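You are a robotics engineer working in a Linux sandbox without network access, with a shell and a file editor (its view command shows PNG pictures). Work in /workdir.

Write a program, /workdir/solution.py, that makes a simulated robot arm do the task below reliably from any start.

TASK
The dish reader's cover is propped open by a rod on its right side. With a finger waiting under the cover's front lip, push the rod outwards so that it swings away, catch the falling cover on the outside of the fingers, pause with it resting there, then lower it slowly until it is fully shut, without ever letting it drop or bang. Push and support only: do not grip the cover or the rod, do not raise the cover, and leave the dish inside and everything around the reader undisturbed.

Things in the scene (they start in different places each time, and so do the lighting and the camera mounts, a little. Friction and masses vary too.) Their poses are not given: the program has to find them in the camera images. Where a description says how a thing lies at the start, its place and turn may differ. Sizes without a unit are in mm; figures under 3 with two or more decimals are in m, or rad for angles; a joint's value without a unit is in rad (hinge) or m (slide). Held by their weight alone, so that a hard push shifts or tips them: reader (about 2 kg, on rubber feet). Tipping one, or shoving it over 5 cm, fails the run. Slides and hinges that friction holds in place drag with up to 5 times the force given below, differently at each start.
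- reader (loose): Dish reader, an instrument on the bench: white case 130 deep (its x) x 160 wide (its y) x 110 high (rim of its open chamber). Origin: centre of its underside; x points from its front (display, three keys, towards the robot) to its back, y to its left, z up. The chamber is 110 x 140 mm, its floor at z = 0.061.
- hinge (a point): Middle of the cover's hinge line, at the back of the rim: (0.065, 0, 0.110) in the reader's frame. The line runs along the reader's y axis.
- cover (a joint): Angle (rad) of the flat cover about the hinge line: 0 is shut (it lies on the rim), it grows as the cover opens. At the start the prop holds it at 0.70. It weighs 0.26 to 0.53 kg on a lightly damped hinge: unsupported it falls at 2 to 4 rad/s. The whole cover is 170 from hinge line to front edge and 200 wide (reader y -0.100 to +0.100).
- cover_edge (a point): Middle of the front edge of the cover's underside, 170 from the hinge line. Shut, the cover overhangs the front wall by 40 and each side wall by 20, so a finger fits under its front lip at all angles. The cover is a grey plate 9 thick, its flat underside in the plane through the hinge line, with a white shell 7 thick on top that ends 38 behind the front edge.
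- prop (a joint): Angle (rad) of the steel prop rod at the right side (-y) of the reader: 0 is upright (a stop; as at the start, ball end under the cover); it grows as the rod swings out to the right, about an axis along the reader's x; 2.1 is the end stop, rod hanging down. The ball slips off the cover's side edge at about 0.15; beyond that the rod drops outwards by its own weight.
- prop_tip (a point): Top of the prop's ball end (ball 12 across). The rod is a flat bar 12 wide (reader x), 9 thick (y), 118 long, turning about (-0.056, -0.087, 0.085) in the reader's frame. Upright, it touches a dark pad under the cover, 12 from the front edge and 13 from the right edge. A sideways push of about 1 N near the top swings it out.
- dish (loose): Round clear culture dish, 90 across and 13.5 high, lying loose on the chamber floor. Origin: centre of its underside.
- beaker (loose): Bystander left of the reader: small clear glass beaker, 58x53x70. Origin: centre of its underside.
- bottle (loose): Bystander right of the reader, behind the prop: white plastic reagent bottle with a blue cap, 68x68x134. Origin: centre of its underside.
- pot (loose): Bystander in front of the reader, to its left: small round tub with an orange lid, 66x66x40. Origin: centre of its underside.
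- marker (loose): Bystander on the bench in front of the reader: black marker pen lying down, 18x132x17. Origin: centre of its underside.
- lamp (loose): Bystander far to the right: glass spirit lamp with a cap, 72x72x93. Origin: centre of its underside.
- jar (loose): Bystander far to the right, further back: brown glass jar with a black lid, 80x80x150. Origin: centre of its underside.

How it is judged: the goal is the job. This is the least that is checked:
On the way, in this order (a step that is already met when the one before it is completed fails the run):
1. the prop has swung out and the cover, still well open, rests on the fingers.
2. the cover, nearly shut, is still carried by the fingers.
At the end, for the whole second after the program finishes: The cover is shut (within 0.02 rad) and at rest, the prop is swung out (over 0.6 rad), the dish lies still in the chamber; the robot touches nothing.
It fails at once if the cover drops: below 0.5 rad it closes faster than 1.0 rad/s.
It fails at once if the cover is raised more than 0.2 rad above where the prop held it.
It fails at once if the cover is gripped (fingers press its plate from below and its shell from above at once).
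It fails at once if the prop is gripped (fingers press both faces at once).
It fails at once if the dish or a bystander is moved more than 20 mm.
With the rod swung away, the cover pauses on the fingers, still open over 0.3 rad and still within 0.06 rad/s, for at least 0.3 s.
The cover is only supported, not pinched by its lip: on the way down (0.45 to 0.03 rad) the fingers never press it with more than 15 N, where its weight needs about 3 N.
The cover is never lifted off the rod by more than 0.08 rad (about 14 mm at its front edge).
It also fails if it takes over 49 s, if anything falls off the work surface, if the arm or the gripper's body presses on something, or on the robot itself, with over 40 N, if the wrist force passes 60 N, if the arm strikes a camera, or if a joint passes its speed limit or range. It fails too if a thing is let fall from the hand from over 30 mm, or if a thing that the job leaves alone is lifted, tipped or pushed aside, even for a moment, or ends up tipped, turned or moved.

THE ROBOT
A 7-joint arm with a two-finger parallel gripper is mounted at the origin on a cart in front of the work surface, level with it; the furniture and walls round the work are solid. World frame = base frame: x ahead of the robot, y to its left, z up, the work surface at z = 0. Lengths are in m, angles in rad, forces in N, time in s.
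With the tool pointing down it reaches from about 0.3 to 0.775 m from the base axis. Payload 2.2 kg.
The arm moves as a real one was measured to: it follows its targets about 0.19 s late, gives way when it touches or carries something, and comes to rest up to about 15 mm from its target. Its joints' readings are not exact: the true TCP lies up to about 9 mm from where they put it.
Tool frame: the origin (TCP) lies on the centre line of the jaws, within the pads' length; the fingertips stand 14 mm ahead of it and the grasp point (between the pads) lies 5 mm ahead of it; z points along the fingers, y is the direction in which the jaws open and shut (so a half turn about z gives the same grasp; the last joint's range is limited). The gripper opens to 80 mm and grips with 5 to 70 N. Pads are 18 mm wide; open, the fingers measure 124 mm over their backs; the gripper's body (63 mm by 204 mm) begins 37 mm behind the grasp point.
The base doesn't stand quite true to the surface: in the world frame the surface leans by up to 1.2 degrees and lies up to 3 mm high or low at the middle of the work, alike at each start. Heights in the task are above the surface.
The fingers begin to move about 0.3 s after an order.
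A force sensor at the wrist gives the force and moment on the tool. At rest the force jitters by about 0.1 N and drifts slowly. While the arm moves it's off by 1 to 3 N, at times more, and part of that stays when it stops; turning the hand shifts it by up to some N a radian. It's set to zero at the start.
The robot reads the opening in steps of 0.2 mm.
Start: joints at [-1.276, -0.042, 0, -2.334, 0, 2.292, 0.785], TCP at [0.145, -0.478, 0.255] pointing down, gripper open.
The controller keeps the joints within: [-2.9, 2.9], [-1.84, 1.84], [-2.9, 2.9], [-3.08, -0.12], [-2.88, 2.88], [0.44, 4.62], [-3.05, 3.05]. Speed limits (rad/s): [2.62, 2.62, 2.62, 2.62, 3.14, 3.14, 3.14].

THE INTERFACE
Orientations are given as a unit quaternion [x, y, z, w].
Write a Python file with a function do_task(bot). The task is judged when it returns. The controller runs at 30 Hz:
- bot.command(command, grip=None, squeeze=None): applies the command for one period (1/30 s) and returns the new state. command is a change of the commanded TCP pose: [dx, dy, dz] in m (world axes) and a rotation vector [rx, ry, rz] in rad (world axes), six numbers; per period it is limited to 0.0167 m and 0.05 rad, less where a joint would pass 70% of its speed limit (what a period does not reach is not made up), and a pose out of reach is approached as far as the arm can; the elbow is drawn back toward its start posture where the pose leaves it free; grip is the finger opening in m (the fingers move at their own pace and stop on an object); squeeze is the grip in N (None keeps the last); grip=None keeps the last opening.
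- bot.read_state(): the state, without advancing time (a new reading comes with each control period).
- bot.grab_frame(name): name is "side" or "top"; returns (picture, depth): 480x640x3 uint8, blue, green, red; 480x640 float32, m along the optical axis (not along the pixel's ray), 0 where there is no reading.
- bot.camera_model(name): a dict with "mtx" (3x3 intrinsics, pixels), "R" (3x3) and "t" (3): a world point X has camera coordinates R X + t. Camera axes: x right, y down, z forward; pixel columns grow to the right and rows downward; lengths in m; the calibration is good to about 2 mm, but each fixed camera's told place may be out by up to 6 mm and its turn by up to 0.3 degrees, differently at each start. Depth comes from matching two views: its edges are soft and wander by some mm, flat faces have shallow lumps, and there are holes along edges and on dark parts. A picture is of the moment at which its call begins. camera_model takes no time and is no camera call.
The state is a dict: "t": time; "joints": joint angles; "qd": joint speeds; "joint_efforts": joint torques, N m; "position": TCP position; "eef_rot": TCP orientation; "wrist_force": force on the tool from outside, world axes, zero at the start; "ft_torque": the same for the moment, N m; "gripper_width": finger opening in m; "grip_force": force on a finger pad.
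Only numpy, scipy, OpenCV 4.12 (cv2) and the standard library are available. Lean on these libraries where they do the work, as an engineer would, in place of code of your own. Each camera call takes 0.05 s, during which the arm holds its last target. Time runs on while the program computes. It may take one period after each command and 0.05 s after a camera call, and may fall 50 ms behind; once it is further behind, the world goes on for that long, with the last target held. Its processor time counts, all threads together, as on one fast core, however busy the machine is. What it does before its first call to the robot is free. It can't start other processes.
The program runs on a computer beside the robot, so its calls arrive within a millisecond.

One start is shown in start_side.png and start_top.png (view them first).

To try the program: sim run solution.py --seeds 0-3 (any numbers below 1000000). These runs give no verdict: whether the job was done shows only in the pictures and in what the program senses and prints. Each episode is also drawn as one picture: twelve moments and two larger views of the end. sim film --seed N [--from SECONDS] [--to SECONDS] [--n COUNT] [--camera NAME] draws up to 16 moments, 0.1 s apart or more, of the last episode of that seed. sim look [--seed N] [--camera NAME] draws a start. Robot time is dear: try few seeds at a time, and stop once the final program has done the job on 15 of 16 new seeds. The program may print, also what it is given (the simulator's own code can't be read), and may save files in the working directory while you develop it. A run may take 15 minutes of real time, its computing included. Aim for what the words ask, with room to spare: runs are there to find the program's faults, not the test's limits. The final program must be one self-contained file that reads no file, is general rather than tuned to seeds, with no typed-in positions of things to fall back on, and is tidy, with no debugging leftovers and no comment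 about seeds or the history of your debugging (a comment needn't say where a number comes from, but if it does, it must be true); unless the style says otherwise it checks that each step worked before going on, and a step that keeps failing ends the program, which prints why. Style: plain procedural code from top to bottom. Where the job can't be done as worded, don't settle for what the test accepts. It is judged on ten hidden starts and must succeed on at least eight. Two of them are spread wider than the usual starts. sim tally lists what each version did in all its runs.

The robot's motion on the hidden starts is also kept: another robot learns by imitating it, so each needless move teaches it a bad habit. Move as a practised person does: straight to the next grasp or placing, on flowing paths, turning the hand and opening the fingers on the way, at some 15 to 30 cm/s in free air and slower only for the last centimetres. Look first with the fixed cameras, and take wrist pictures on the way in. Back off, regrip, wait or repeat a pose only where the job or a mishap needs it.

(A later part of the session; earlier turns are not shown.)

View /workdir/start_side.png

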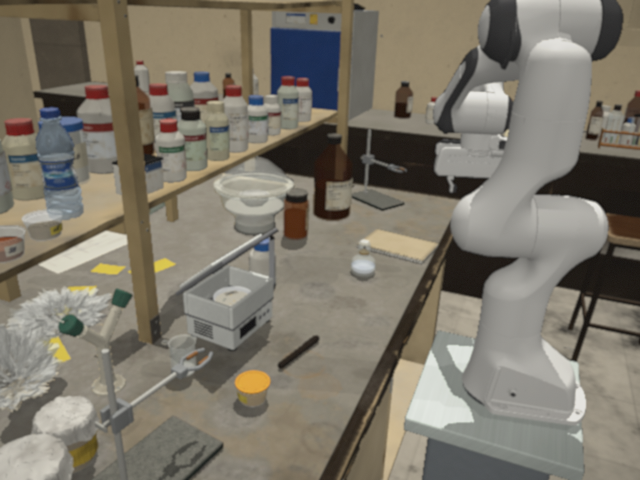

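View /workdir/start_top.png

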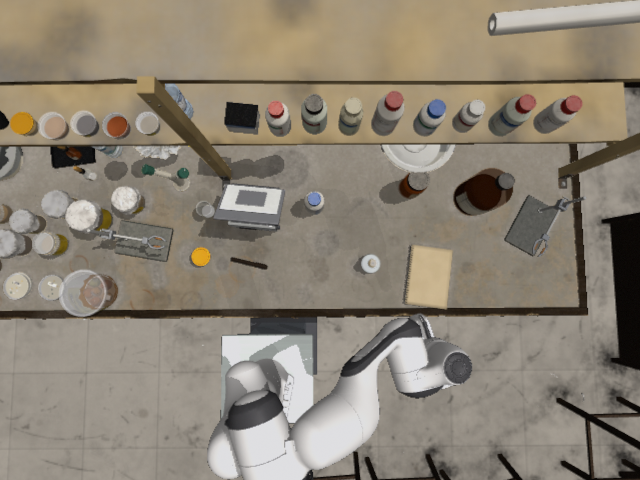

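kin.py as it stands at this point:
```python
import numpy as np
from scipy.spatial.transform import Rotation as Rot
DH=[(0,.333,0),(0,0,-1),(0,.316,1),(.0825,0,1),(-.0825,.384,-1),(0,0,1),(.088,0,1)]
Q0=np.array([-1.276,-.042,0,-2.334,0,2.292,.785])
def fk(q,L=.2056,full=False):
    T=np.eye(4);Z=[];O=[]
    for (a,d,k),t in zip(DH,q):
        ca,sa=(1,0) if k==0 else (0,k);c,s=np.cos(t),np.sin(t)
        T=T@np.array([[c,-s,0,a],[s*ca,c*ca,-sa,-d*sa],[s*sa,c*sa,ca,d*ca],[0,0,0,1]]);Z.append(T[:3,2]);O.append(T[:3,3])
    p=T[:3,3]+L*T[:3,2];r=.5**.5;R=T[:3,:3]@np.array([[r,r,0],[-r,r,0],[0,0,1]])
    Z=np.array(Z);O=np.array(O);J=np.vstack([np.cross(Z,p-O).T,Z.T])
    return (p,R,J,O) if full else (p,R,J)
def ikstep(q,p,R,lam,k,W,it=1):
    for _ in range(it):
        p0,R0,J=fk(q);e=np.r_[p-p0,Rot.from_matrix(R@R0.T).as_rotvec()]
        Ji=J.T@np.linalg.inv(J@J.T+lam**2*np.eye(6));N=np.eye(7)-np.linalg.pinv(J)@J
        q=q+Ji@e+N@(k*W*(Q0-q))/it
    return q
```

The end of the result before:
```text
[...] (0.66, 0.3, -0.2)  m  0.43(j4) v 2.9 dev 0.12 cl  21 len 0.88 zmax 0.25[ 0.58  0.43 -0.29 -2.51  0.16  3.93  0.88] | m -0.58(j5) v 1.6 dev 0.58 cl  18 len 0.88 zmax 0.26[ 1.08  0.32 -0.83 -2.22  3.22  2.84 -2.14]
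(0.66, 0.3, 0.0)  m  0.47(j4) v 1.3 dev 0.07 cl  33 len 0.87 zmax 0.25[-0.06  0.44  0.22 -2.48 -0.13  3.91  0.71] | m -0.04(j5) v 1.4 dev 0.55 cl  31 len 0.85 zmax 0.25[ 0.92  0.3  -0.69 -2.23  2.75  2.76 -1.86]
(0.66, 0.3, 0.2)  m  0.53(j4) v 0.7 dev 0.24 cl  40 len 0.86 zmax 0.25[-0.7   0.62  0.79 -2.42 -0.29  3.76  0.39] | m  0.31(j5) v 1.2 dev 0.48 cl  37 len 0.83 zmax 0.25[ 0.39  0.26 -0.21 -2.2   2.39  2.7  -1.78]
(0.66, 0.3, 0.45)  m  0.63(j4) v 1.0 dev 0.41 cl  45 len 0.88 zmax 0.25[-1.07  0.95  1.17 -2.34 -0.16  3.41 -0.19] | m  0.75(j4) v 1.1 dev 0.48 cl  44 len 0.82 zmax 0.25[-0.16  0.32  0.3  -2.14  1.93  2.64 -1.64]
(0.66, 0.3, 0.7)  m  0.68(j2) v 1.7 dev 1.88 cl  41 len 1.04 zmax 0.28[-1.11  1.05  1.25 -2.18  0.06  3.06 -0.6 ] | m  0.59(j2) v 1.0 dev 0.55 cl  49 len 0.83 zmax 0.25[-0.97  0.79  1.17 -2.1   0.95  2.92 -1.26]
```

```bash
cd /workdir; cat > opt.py <<'E'
import numpy as np,itertools,sys
from scipy.spatial.transform import Rotation as Rot
from scipy.interpolate import BSpline
from kin import DH,Q0,fk
from multiprocessing import Pool
np.set_printoptions(precision=2,suppress=True,linewidth=200)
W=np.array([0,.032,.025,.03,.064,.059,0])
LO=np.array([-2.9,-1.84,-2.9,-3.08,-2.88,.44,-3.05]);HI=np.array([2.9,1.84,2.9,-.12,2.88,4.62,3.05])
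r2=.5**.5;FL=np.array([[r2,r2,0],[-r2,r2,0],[0,0,1]])
def bfk(q):
    n=len(q);R=np.tile(np.eye(3),(n,1,1));p=np.zeros((n,3));Z=[];O=[]
    for j,(a,d,k) in enumerate(DH):
        ca,sa=(1,0) if k==0 else (0,k);c,s=np.cos(q[:,j]),np.sin(q[:,j])
        p=p+R@np.array([a,-d*sa,d*ca]);R=R@np.stack([c,-s,0*c,s*ca,c*ca,0*c-sa,s*sa,c*sa,0*c+ca],1).reshape(n,3,3);Z.append(R[:,:,2]);O.append(p)
    p=p+.2056*R[:,:,2];Z=np.stack(Z,1);O=np.stack(O,1)
    return p,R@FL,np.concatenate([np.cross(Z,p[:,None]-O),Z],2).transpose(0,2,1),O
def step(q,p,R,k):
    for _ in range(2):
        p0,R0,J,O=bfk(q);M=R@R0.transpose(0,2,1);e=np.c_[p-p0,.5*(M[:,2,1]-M[:,1,2]),.5*(M[:,0,2]-M[:,2,0]),.5*(M[:,1,0]-M[:,0,1])]
        z=k[:,None]*W*(Q0-q)/2;Jt=J.transpose(0,2,1)
        q=q+z+(Jt@np.linalg.solve(J@Jt+1e-4*np.eye(6),(e[...,None]-J@z[...,None])))[...,0]
    return q,O
def hand(yaw,ph): return Rot.from_euler("ZYX",np.c_[yaw,ph-np.pi/2,0*yaw+np.pi]).as_matrix()
def sup(a,ph):
    e=np.array([.065-.17*np.cos(a),-.058,.11+.17*np.sin(a)]);ax=np.array([np.cos(ph),0,-np.sin(ph)]);n=np.array([np.sin(ph),0,np.cos(ph)])
    return e+ax*.010-n*(.009+.024*max(0,np.tan(a-ph)))
HP=np.array([[x,y,z] for x in(-.015,.015) for y in np.linspace(-.1,.1,9) for z in(-.032,-.09)]+[[x,y,.014] for x in(-.009,.009) for y in (-.015,.015)])
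C=np.array(list(itertools.product((.495,.53,.59,.66),(-.33,.33),(-.7,-.45,-.25,-.1,.05,.25,.45,.65))))
def box(P,lo,hi): return np.linalg.norm(np.maximum(0,np.maximum(lo-P,P-hi)),axis=-1)
def ctrl(x,C):
    r,az,rel=C.T;yaw=az+rel;Rr=Rot.from_euler("z",yaw).as_matrix();o=np.c_[r*np.cos(az),r*np.sin(az),0*r]
    g=o+Rr@sup(.67,PH);f=Rr[:,:,0];up=np.array([0,0,1.]);n=len(r);one=np.ones(n)
    p0=fk(Q0)[0];a0=Q0[0];rg=np.hypot(g[:,0],g[:,1])
    st=g-x[0]*f+x[1]*up;ab=st-(x[2]+x[12]*(rg-.43))[:,None]*f+x[3]*up;aa=np.arctan2(ab[:,1],ab[:,0]);ra=np.hypot(ab[:,0],ab[:,1])
    cyl=lambda w,rr,z:(np.c_[rr*np.cos(a0+(aa-a0)*w),rr*np.sin(a0+(aa-a0)*w),z*one],a0+(aa-a0)*w)
    c1,y1=cyl(.25,x[4],x[5]);c2,y2=cyl(.65,x[6],x[7])
    pts=[np.c_[np.tile(p0,(n,1)),a0*one,np.pi/2*one],np.c_[c1,y1,x[8]*one],np.c_[c2,y2+x[13]*(yaw-aa),x[9]+x[14]*(rg-.43)],np.c_[ab,aa+(yaw-aa)*x[11],x[10]+x[15]*(rg-.43)],np.c_[st,yaw,PH*one],np.c_[g,yaw,PH*one]]
    return np.array(pts),o,Rr,yaw,g
PH=.6
def run(x,C=C,verbose=False):
    pts,o,Rr,yaw,g=ctrl(x,C);S=BSpline([0]*4+[1/3,2/3]+[1]*4,pts,3)(np.linspace(0,1,70));n=len(C)
    q=np.tile(Q0,(n,1));Q=[q];T=np.zeros(n);dt=np.full(n,.05);cl=np.ones(n);Rc=Rot.from_euler("y",.7).as_matrix();L=np.zeros(n);H=np.array([.065,0,.11]);wz=np.ones(n)
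    for i in range(1,len(S)):
        s=S[i];R=hand(s[:,3],s[:,4]);qn,O=step(q,s[:,:3],R,np.minimum(dt,.2)*30);ds=np.linalg.norm(s[:,:3]-S[i-1][:,:3],axis=1);L+=ds
        rem=np.linalg.norm(s[:,:3]-g,axis=1);dt=np.maximum(ds/np.minimum(.28,.02+1.5*rem),abs(qn-q).max(1)/1.3);T+=dt;q=qn;Q.append(q)
        P=(HP@R.transpose(0,2,1)+(s[:,:3]-o)[:,None])@Rr
        d=np.minimum(box((P-H)@Rc,np.array([-.17,-.1,0]),np.array([0,.1,.009])),box(P,np.array([-.062,-.092,.08]),np.array([-.05,-.082,.21]))).min(1)
        cl=np.minimum(cl,d-np.minimum(.035,.002+.33*rem))
    qa=q;Qa=np.array(Q)
    for i in range(8): q,O=step(q,s[:,:3],R,np.full(n,8.));Q.append(q)
    for u in np.linspace(0,1,16):
        ph=PH+.12*u;p=o+Rr@sup(.67-.72*u,ph);R=hand(yaw,ph+0*yaw);q,O=step(q,p,R,np.full(n,8.));Q.append(q)
    q,O=step(q,p-R[:,:,2]*.035,R,np.full(n,8.));Q.append(q)
    Q=np.array(Q);M=np.minimum(Q-LO,HI-Q).min(0);m=M.min(1);trav=abs(np.diff(Q,axis=0)).sum((0,2));drift=abs(Q[77]-qa).max(1)
    if verbose:
        for i in range(n): print(C[i],"m %.2f j%d cl %.0f T %.1f L %.2f trav %.1f drift %.2f"%(m[i],M[i].argmin()+1,cl[i]*1e3,T[i],L[i],trav[i],drift[i]),qa[i],q[i],O[i,5])
    return np.mean(200*np.maximum(0,.04-m)+1000*np.maximum(0,-cl)+T+5*L+.3*trav+2*drift)
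x0=np.array([.045,.01,.01,.07,.48,.27,.46,.28,1.3,.95,.85,.7,.3,0,0,0])
sd=np.array([.008,.008,.015,.015,.02,.02,.02,.02,.1,.1,.1,.15,.15,.15,.7,.7])
if __name__=="__main__":
    rng=np.random.default_rng(0);x=x0;print(run(x))
    with Pool(4) as P:
        for it in range(45):
            X=x+sd*rng.normal(size=(60,len(x)));c=np.array(P.map(run,X));E=X[np.argsort(c)[:12]]
            sd=.7*sd+.3*np.sqrt(((E-x)**2).mean(0));x=E.mean(0)
            if it%5==0: print(it,c.min(),flush=True)
    print(np.round(x,3).tolist());print(run(x,verbose=True))
E
time OMP_NUM_THREADS=1 python3 opt.py
```

```text
15.11528022473274
0 13.719271868932996
5 12.40024681248686
10 12.14603626695071
15 11.993397777568877
20 11.892788409277232
25 11.7381082120705
30 11.606100010487562
35 11.503797882117269
40 11.369148978029479
[0.021, -0.008, 0.029, 0.07, 0.451, 0.256, 0.406, 0.3, 1.276, 0.853, 1.481, 1.046, 0.025, 0.211, -0.73, -4.25]
[ 0.49 -0.33 -0.7 ] m 0.05 j4 cl -1 T 3.3 L 0.50 trav 10.4 drift 0.04 [-1.48 -0.95  1.54 -3.01 -0.14  3.37  2.21] [-1.5  -0.93  1.85 -3.03 -0.1   3.4   2.44] [0.2  0.   0.25]
[ 0.49 -0.33 -0.45] m -0.02 j4 cl 0 T 3.3 L 0.47 trav 11.0 drift 0.04 [-1.79 -0.73  1.68 -3.05  0.04  3.83  1.72] [-1.86 -0.95  2.03 -3.1  -0.01  3.93  2.1 ] [ 0.15 -0.05  0.23]
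[ 0.49 -0.33 -0.25] m -0.01 j4 cl 1 T 3.1 L 0.45 trav 11.8 drift 0.49 [-0.81  0.2   0.55 -3.    0.38  4.17  0.68] [ 0.08  0.54 -0.29 -3.05  0.22  4.36  1.1 ] [ 0.14 -0.05  0.18]
[ 0.49 -0.33 -0.1 ] m 0.00 j4 cl 2 T 3.0 L 0.44 trav 8.1 drift 0.11 [-0.33  0.17 -0.15 -3.   -0.06  4.14  0.81] [-0.51  0.52  0.03 -3.03 -0.03  4.4   0.75] [ 0.13 -0.07  0.18]
[ 0.49 -0.33  0.05] m 0.03 j4 cl 2 T 3.4 L 0.43 trav 13.3 drift 0.07 [ 1.29 -0.52 -1.86 -2.97  0.04  4.03  0.17] [ 1.39 -0.89 -2.14 -3.02  0.08  4.23 -0.19] [ 0.17 -0.06  0.21]
[ 0.49 -0.33  0.25] m 0.09 j4 cl 2 T 3.1 L 0.42 trav 11.4 drift 0.00 [ 1.02 -0.77 -1.72 -2.93  0.03  3.77 -0.21] [ 1.07 -0.93 -2.01 -2.99  0.04  3.86 -0.48] [ 0.17 -0.11  0.22]
[ 0.49 -0.33  0.45] m 0.15 j4 cl 2 T 2.9 L 0.41 trav 11.5 drift 0.10 [ 0.9  -0.92 -1.64 -2.84  0.17  3.48 -0.57] [ 0.91 -0.94 -1.92 -2.89  0.08  3.51 -0.71] [ 0.18 -0.16  0.24]
[ 0.49 -0.33  0.65] m 0.16 j4 cl 2 T 2.8 L 0.41 trav 11.6 drift 0.18 [ 0.88 -0.92 -1.61 -2.72  0.38  3.18 -0.87] [ 0.9  -0.92 -1.88 -2.75  0.16  3.2  -0.89] [ 0.19 -0.22  0.25]
[ 0.49  0.33 -0.7 ] m 0.05 j4 cl -3 T 4.1 L 0.74 trav 11.3 drift 0.03 [-0.82 -0.94  1.54 -3.01 -0.13  3.37  2.21] [-0.84 -0.93  1.85 -3.03 -0.1   3.4   2.44] [0.15 0.12 0.25]
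[ 0.49  0.33 -0.45] m -0.02 j4 cl -0 T 4.1 L 0.71 trav 11.9 drift 0.04 [-1.13 -0.73  1.69 -3.05  0.05  3.83  1.72] [-1.2  -0.95  2.03 -3.1  -0.01  3.93  2.1 ] [0.15 0.05 0.23]
[ 0.49  0.33 -0.25] m -0.02 j4 cl 2 T 3.9 L 0.70 trav 12.5 drift 0.48 [-0.13  0.2   0.53 -3.    0.37  4.17  0.68] [ 0.74  0.54 -0.29 -3.05  0.22  4.36  1.1 ] [0.14 0.05 0.18]
[ 0.49  0.33 -0.1 ] m -0.00 j4 cl 2 T 3.8 L 0.68 trav 9.2 drift 0.12 [ 0.35  0.17 -0.16 -3.   -0.06  4.14  0.82] [ 0.15  0.52  0.03 -3.03 -0.03  4.4   0.75] [0.15 0.03 0.18]
[0.49 0.33 0.05] m 0.03 j4 cl 2 T 4.3 L 0.68 trav 14.3 drift 0.07 [ 1.95 -0.52 -1.86 -2.97  0.04  4.03  0.17] [ 2.05 -0.89 -2.14 -3.02  0.08  4.23 -0.19] [0.17 0.06 0.21]
[0.49 0.33 0.25] m 0.09 j4 cl 2 T 3.9 L 0.67 trav 12.3 drift 0.01 [ 1.68 -0.78 -1.72 -2.93  0.03  3.77 -0.21] [ 1.73 -0.93 -2.01 -2.99  0.04  3.86 -0.48] [0.2  0.02 0.22]
[0.49 0.33 0.45] m 0.11 j4 cl 2 T 3.8 L 0.67 trav 12.5 drift 0.10 [ 1.56 -0.93 -1.64 -2.84  0.18  3.48 -0.57] [ 1.57 -0.94 -1.92 -2.89  0.08  3.51 -0.71] [ 0.24 -0.02  0.24]
[0.49 0.33 0.65] m 0.12 j4 cl 2 T 3.7 L 0.67 trav 12.9 drift 0.23 [ 1.55 -0.92 -1.6  -2.71  0.43  3.18 -0.91] [ 1.56 -0.92 -1.88 -2.75  0.16  3.2  -0.89] [ 0.29 -0.05  0.25]
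[ 0.53 -0.33 -0.7 ] m 0.14 j4 cl 0 T 3.3 L 0.51 trav 10.0 drift 0.04 [-1.61 -0.94  1.6  -2.9  -0.15  3.38  2.19] [-1.63 -0.94  1.88 -2.93 -0.1   3.41  2.39] [ 0.23 -0.01  0.25]
[ 0.53 -0.33 -0.45] m 0.08 j4 cl 1 T 3.3 L 0.48 trav 10.5 drift 0.03 [-1.9  -0.74  1.73 -2.95  0.01  3.79  1.73] [-1.95 -0.93  2.01 -3.   -0.03  3.89  2.04] [ 0.18 -0.06  0.22]
[ 0.53 -0.33 -0.25] m 0.08 j4 cl 2 T 3.2 L 0.46 trav 12.8 drift 0.57 [-0.85  0.25  0.6  -2.89  0.42  4.12  0.61] [ 0.07  0.51 -0.3  -2.97  0.22  4.26  1.06] [ 0.17 -0.05  0.18]
[ 0.53 -0.33 -0.1 ] m 0.09 j4 cl 2 T 2.9 L 0.45 trav 7.3 drift 0.08 [-0.35  0.21 -0.11 -2.9  -0.04  4.08  0.81] [-0.47  0.5   0.02 -2.95 -0.02  4.3   0.77] [ 0.17 -0.08  0.18]
[ 0.53 -0.33  0.05] m 0.13 j4 cl 2 T 3.4 L 0.44 trav 12.7 drift 0.06 [ 1.4  -0.55 -1.91 -2.87  0.1   3.99  0.14] [ 1.48 -0.85 -2.14 -2.94  0.12  4.17 -0.14] [ 0.2  -0.07  0.21]
[ 0.53 -0.33  0.25] m 0.14 j4 cl 2 T 3.1 L 0.43 trav 11.1 drift 0.00 [ 1.15 -0.77 -1.78 -2.83  0.05  3.75 -0.19] [ 1.18 -0.92 -2.01 -2.89  0.06  3.84 -0.43] [ 0.2  -0.12  0.22]
[ 0.53 -0.33  0.45] m 0.15 j4 cl 2 T 3.0 L 0.43 trav 11.0 drift 0.05 [ 1.03 -0.91 -1.7  -2.74  0.14  3.47 -0.51] [ 1.03 -0.94 -1.94 -2.8   0.09  3.51 -0.66] [ 0.21 -0.17  0.24]
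[ 0.53 -0.33  0.65] m 0.16 j4 cl 2 T 3.1 L 0.43 trav 10.7 drift 0.06 [ 1.01 -0.93 -1.69 -2.62  0.24  3.18 -0.74] [ 1.02 -0.93 -1.92 -2.66  0.16  3.2  -0.84] [ 0.23 -0.23  0.25]
[ 0.53  0.33 -0.7 ] m 0.08 j4 cl -2 T 4.1 L 0.75 trav 11.0 drift 0.03 [-0.95 -0.94  1.6  -2.9  -0.14  3.38  2.18] [-0.97 -0.94  1.88 -2.93 -0.1   3.41  2.39] [0.18 0.13 0.25]
[ 0.53  0.33 -0.45] m 0.07 j4 cl 1 T 4.1 L 0.73 trav 11.5 drift 0.03 [-1.24 -0.74  1.73 -2.95  0.01  3.79  1.72] [-1.29 -0.93  2.01 -3.   -0.03  3.89  2.04] [0.18 0.06 0.22]
[ 0.53  0.33 -0.25] m 0.07 j4 cl 2 T 4.0 L 0.71 trav 13.6 drift 0.56 [-0.18  0.25  0.59 -2.89  0.41  4.12  0.61] [ 0.73  0.51 -0.3  -2.97  0.22  4.26  1.06] [0.17 0.06 0.18]
[ 0.53  0.33 -0.1 ] m 0.08 j4 cl 2 T 3.8 L 0.70 trav 8.4 drift 0.08 [ 0.31  0.21 -0.11 -2.9  -0.04  4.08  0.81] [ 0.19  0.5   0.02 -2.95 -0.02  4.3   0.77] [0.18 0.04 0.18]
[0.53 0.33 0.05] m 0.08 j4 cl 2 T 4.3 L 0.70 trav 13.7 drift 0.06 [ 2.06 -0.55 -1.91 -2.87  0.1   3.99  0.14] [ 2.14 -0.85 -2.14 -2.94  0.12  4.17 -0.14] [0.2  0.07 0.21]
[0.53 0.33 0.25] m 0.09 j4 cl 2 T 4.0 L 0.69 trav 12.0 drift 0.00 [ 1.81 -0.77 -1.78 -2.83  0.05  3.75 -0.19] [ 1.84 -0.92 -2.01 -2.89  0.06  3.84 -0.43] [0.23 0.03 0.22]
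[0.53 0.33 0.45] m 0.10 j4 cl 2 T 3.8 L 0.69 trav 11.9 drift 0.05 [ 1.69 -0.91 -1.7  -2.74  0.14  3.47 -0.51] [ 1.69 -0.94 -1.94 -2.8   0.09  3.51 -0.66] [ 0.27 -0.01  0.24]
[0.53 0.33 0.65] m 0.11 j4 cl 2 T 3.8 L 0.70 trav 11.7 drift 0.07 [ 1.67 -0.93 -1.69 -2.62  0.25  3.18 -0.75] [ 1.68 -0.93 -1.92 -2.66  0.16  3.2  -0.84] [ 0.32 -0.04  0.25]
[ 0.59 -0.33 -0.7 ] m 0.13 j4 cl 1 T 3.3 L 0.53 trav 9.3 drift 0.01 [-1.82 -0.92  1.69 -2.72 -0.13  3.36  2.14] [-1.82 -0.94  1.92 -2.77 -0.12  3.39  2.32] [ 0.28 -0.02  0.24]
[ 0.59 -0.33 -0.45] m 0.12 j4 cl 2 T 3.2 L 0.50 trav 9.8 drift 0.03 [-2.06 -0.76  1.81 -2.76 -0.04  3.73  1.74] [-2.08 -0.91  2.02 -2.84 -0.08  3.81  1.98] [ 0.24 -0.08  0.22]
[ 0.59 -0.33 -0.25] m 0.12 j4 cl 2 T 3.5 L 0.49 trav 11.3 drift 0.05 [-2.38 -0.59  1.98 -2.74 -0.15  3.94  1.47] [-2.42 -0.83  2.14 -2.82 -0.16  4.09  1.68] [ 0.22 -0.12  0.2 ]
[ 0.59 -0.33 -0.1 ] m 0.12 j4 cl 2 T 3.0 L 0.48 trav 6.1 drift 0.00 [-0.42  0.28 -0.01 -2.72  0.    3.97  0.79] [-0.42  0.49 -0.   -2.8   0.    4.14  0.79] [ 0.22 -0.1   0.18]
[ 0.59 -0.33  0.05] m 0.12 j4 cl 2 T 3.5 L 0.47 trav 12.1 drift 0.04 [ 1.57 -0.6  -2.   -2.69  0.18  3.92  0.09] [ 1.6  -0.82 -2.15 -2.77  0.18  4.07 -0.1 ] [ 0.25 -0.09  0.2 ]
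[ 0.59 -0.33  0.25] m 0.13 j4 cl 2 T 3.3 L 0.46 trav 10.7 drift 0.03 [ 1.35 -0.76 -1.88 -2.64  0.08  3.7  -0.16] [ 1.35 -0.9  -2.04 -2.73  0.11  3.79 -0.37] [ 0.25 -0.14  0.22]
[ 0.59 -0.33  0.45] m 0.14 j4 cl 2 T 3.4 L 0.47 trav 10.4 drift 0.02 [ 1.23 -0.89 -1.81 -2.56  0.09  3.44 -0.41] [ 1.22 -0.95 -1.98 -2.63  0.12  3.48 -0.6 ] [ 0.26 -0.2   0.23]
[ 0.59 -0.33  0.65] m 0.15 j4 cl 2 T 3.4 L 0.47 trav 10.6 drift 0.02 [ 1.21 -0.94 -1.8  -2.44  0.14  3.16 -0.62] [ 1.21 -0.95 -1.98 -2.49  0.15  3.18 -0.77] [ 0.28 -0.25  0.24]
[ 0.59  0.33 -0.7 ] m 0.06 j4 cl -0 T 4.2 L 0.78 trav 10.2 drift 0.01 [-1.16 -0.92  1.69 -2.72 -0.13  3.36  2.14] [-1.16 -0.94  1.92 -2.77 -0.12  3.39  2.32] [0.24 0.16 0.24]
[ 0.59  0.33 -0.45] m 0.06 j4 cl 1 T 4.1 L 0.76 trav 10.8 drift 0.03 [-1.4  -0.76  1.81 -2.76 -0.04  3.73  1.74] [-1.42 -0.91  2.02 -2.84 -0.08  3.81  1.98] [0.24 0.09 0.22]
[ 0.59  0.33 -0.25] m 0.06 j4 cl 2 T 4.4 L 0.75 trav 12.3 drift 0.05 [-1.72 -0.59  1.98 -2.74 -0.15  3.94  1.47] [-1.76 -0.83  2.14 -2.82 -0.16  4.09  1.68] [0.25 0.04 0.2 ]
[ 0.59  0.33 -0.1 ] m 0.06 j4 cl 2 T 3.9 L 0.74 trav 7.3 drift 0.02 [ 0.21  0.28  0.02 -2.72  0.01  3.97  0.78] [ 0.24  0.49 -0.   -2.8   0.    4.14  0.79] [0.24 0.06 0.18]
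[0.59 0.33 0.05] m 0.07 j4 cl 2 T 4.5 L 0.73 trav 13.5 drift 0.04 [ 2.23 -0.6  -2.   -2.69  0.18  3.92  0.09] [ 2.26 -0.82 -2.15 -2.77  0.18  4.07 -0.1 ] [0.25 0.08 0.2 ]
[0.59 0.33 0.25] m 0.07 j4 cl 2 T 4.1 L 0.73 trav 11.8 drift 0.03 [ 2.01 -0.76 -1.88 -2.64  0.08  3.7  -0.16] [ 2.01 -0.9  -2.04 -2.73  0.11  3.79 -0.37] [0.29 0.04 0.22]
[0.59 0.33 0.45] m 0.08 j4 cl 2 T 4.1 L 0.73 trav 11.4 drift 0.02 [ 1.89 -0.89 -1.81 -2.56  0.09  3.44 -0.41] [ 1.88 -0.95 -1.98 -2.63  0.12  3.48 -0.6 ] [0.33 0.01 0.23]
[0.59 0.33 0.65] m 0.09 j4 cl 2 T 4.2 L 0.74 trav 11.5 drift 0.02 [ 1.87 -0.94 -1.8  -2.44  0.14  3.16 -0.62] [ 1.87 -0.95 -1.98 -2.49  0.15  3.18 -0.77] [ 0.37 -0.03  0.24]
[ 0.66 -0.33 -0.7 ] m 0.12 j4 cl 2 T 3.4 L 0.56 trav 9.1 drift 0.04 [-2.03 -0.93  1.81 -2.5  -0.1   3.3   2.08] [-2.02 -0.95  1.97 -2.56 -0.14  3.33  2.26] [ 0.35 -0.04  0.24]
[ 0.66 -0.33 -0.45] m 0.11 j4 cl 2 T 3.4 L 0.54 trav 9.6 drift 0.05 [-2.24 -0.79  1.92 -2.54 -0.08  3.64  1.76] [-2.23 -0.91  2.05 -2.63 -0.13  3.71  1.96] [ 0.31 -0.1   0.22]
[ 0.66 -0.33 -0.25] m 0.11 j4 cl 2 T 3.7 L 0.53 trav 11.4 drift 0.04 [-2.52 -0.66  2.07 -2.52 -0.22  3.83  1.55] [-2.52 -0.83  2.17 -2.62 -0.22  3.95  1.69] [ 0.29 -0.15  0.2 ]
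[ 0.66 -0.33 -0.1 ] m 0.11 j4 cl 2 T 3.1 L 0.52 trav 6.5 drift 0.07 [-0.46  0.38  0.06 -2.5   0.05  3.86  0.74] [-0.38  0.53 -0.02 -2.61  0.02  3.99  0.8 ] [ 0.29 -0.12  0.18]
[ 0.66 -0.33  0.05] m 0.12 j4 cl 2 T 3.2 L 0.52 trav 11.2 drift 0.29 [-0.52  0.41 -0.03 -2.45 -0.35  3.84  0.92] [-0.83  0.56  0.3  -2.58 -0.17  3.93  0.59] [ 0.28 -0.16  0.18]
[ 0.66 -0.33  0.25] m 0.13 j4 cl 2 T 3.7 L 0.51 trav 11.8 drift 0.05 [ 1.56 -0.78 -2.   -2.42  0.12  3.62 -0.16] [ 1.54 -0.9  -2.1  -2.52  0.17  3.7  -0.33] [ 0.32 -0.17  0.22]
[ 0.66 -0.33  0.45] m 0.13 j4 cl 2 T 3.7 L 0.52 trav 11.3 drift 0.05 [ 1.45 -0.9  -1.93 -2.33  0.08  3.38 -0.36] [ 1.43 -0.95 -2.05 -2.42  0.15  3.42 -0.54] [ 0.32 -0.22  0.23]
[ 0.66 -0.33  0.65] m 0.14 j4 cl 2 T 3.8 L 0.53 trav 11.6 drift 0.04 [ 1.43 -0.97 -1.91 -2.21  0.09  3.11 -0.54] [ 1.41 -0.98 -2.06 -2.27  0.13  3.13 -0.68] [ 0.34 -0.28  0.24]
[ 0.66  0.33 -0.7 ] m 0.05 j4 cl 1 T 4.3 L 0.82 trav 9.7 drift 0.03 [-1.37 -0.93  1.8  -2.5  -0.11  3.3   2.09] [-1.36 -0.95  1.97 -2.56 -0.14  3.33  2.26] [0.3  0.18 0.24]
[ 0.66  0.33 -0.45] m 0.05 j4 cl 1 T 4.2 L 0.80 trav 10.4 drift 0.04 [-1.58 -0.79  1.92 -2.54 -0.09  3.64  1.76] [-1.57 -0.91  2.05 -2.63 -0.13  3.71  1.96] [0.3  0.11 0.22]
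[ 0.66  0.33 -0.25] m 0.05 j4 cl 2 T 4.5 L 0.79 trav 12.0 drift 0.04 [-1.86 -0.66  2.07 -2.52 -0.22  3.83  1.55] [-1.86 -0.83  2.17 -2.62 -0.22  3.95  1.69] [0.31 0.06 0.2 ]
[ 0.66  0.33 -0.1 ] m 0.05 j4 cl 2 T 4.1 L 0.79 trav 8.2 drift 0.11 [ 0.15  0.39  0.11 -2.5   0.07  3.86  0.71] [ 0.28  0.53 -0.02 -2.61  0.02  3.99  0.8 ] [0.3  0.08 0.18]
[0.66 0.33 0.05] m 0.06 j4 cl 2 T 4.1 L 0.78 trav 11.3 drift 0.23 [ 0.08  0.41  0.05 -2.45 -0.32  3.84  0.87] [-0.17  0.56  0.3  -2.58 -0.17  3.93  0.59] [0.32 0.05 0.18]
[0.66 0.33 0.25] m 0.06 j4 cl 2 T 4.6 L 0.78 trav 13.2 drift 0.05 [ 2.22 -0.78 -2.   -2.42  0.12  3.62 -0.16] [ 2.2  -0.9  -2.1  -2.52  0.17  3.7  -0.33] [0.35 0.06 0.22]
[0.66 0.33 0.45] m 0.07 j4 cl 2 T 4.5 L 0.79 trav 12.4 drift 0.05 [ 2.11 -0.9  -1.93 -2.33  0.08  3.38 -0.36] [ 2.09 -0.95 -2.05 -2.42  0.15  3.42 -0.54] [0.39 0.02 0.23]
[0.66 0.33 0.65] m 0.08 j4 cl 2 T 4.5 L 0.80 trav 12.6 drift 0.04 [ 2.09 -0.97 -1.91 -2.21  0.09  3.11 -0.54] [ 2.07 -0.98 -2.06 -2.27  0.13  3.13 -0.68] [ 0.44 -0.01  0.24]
11.292022571176497

real	1m6.437s
user	4m3.023s
sys	0m1.577s
```

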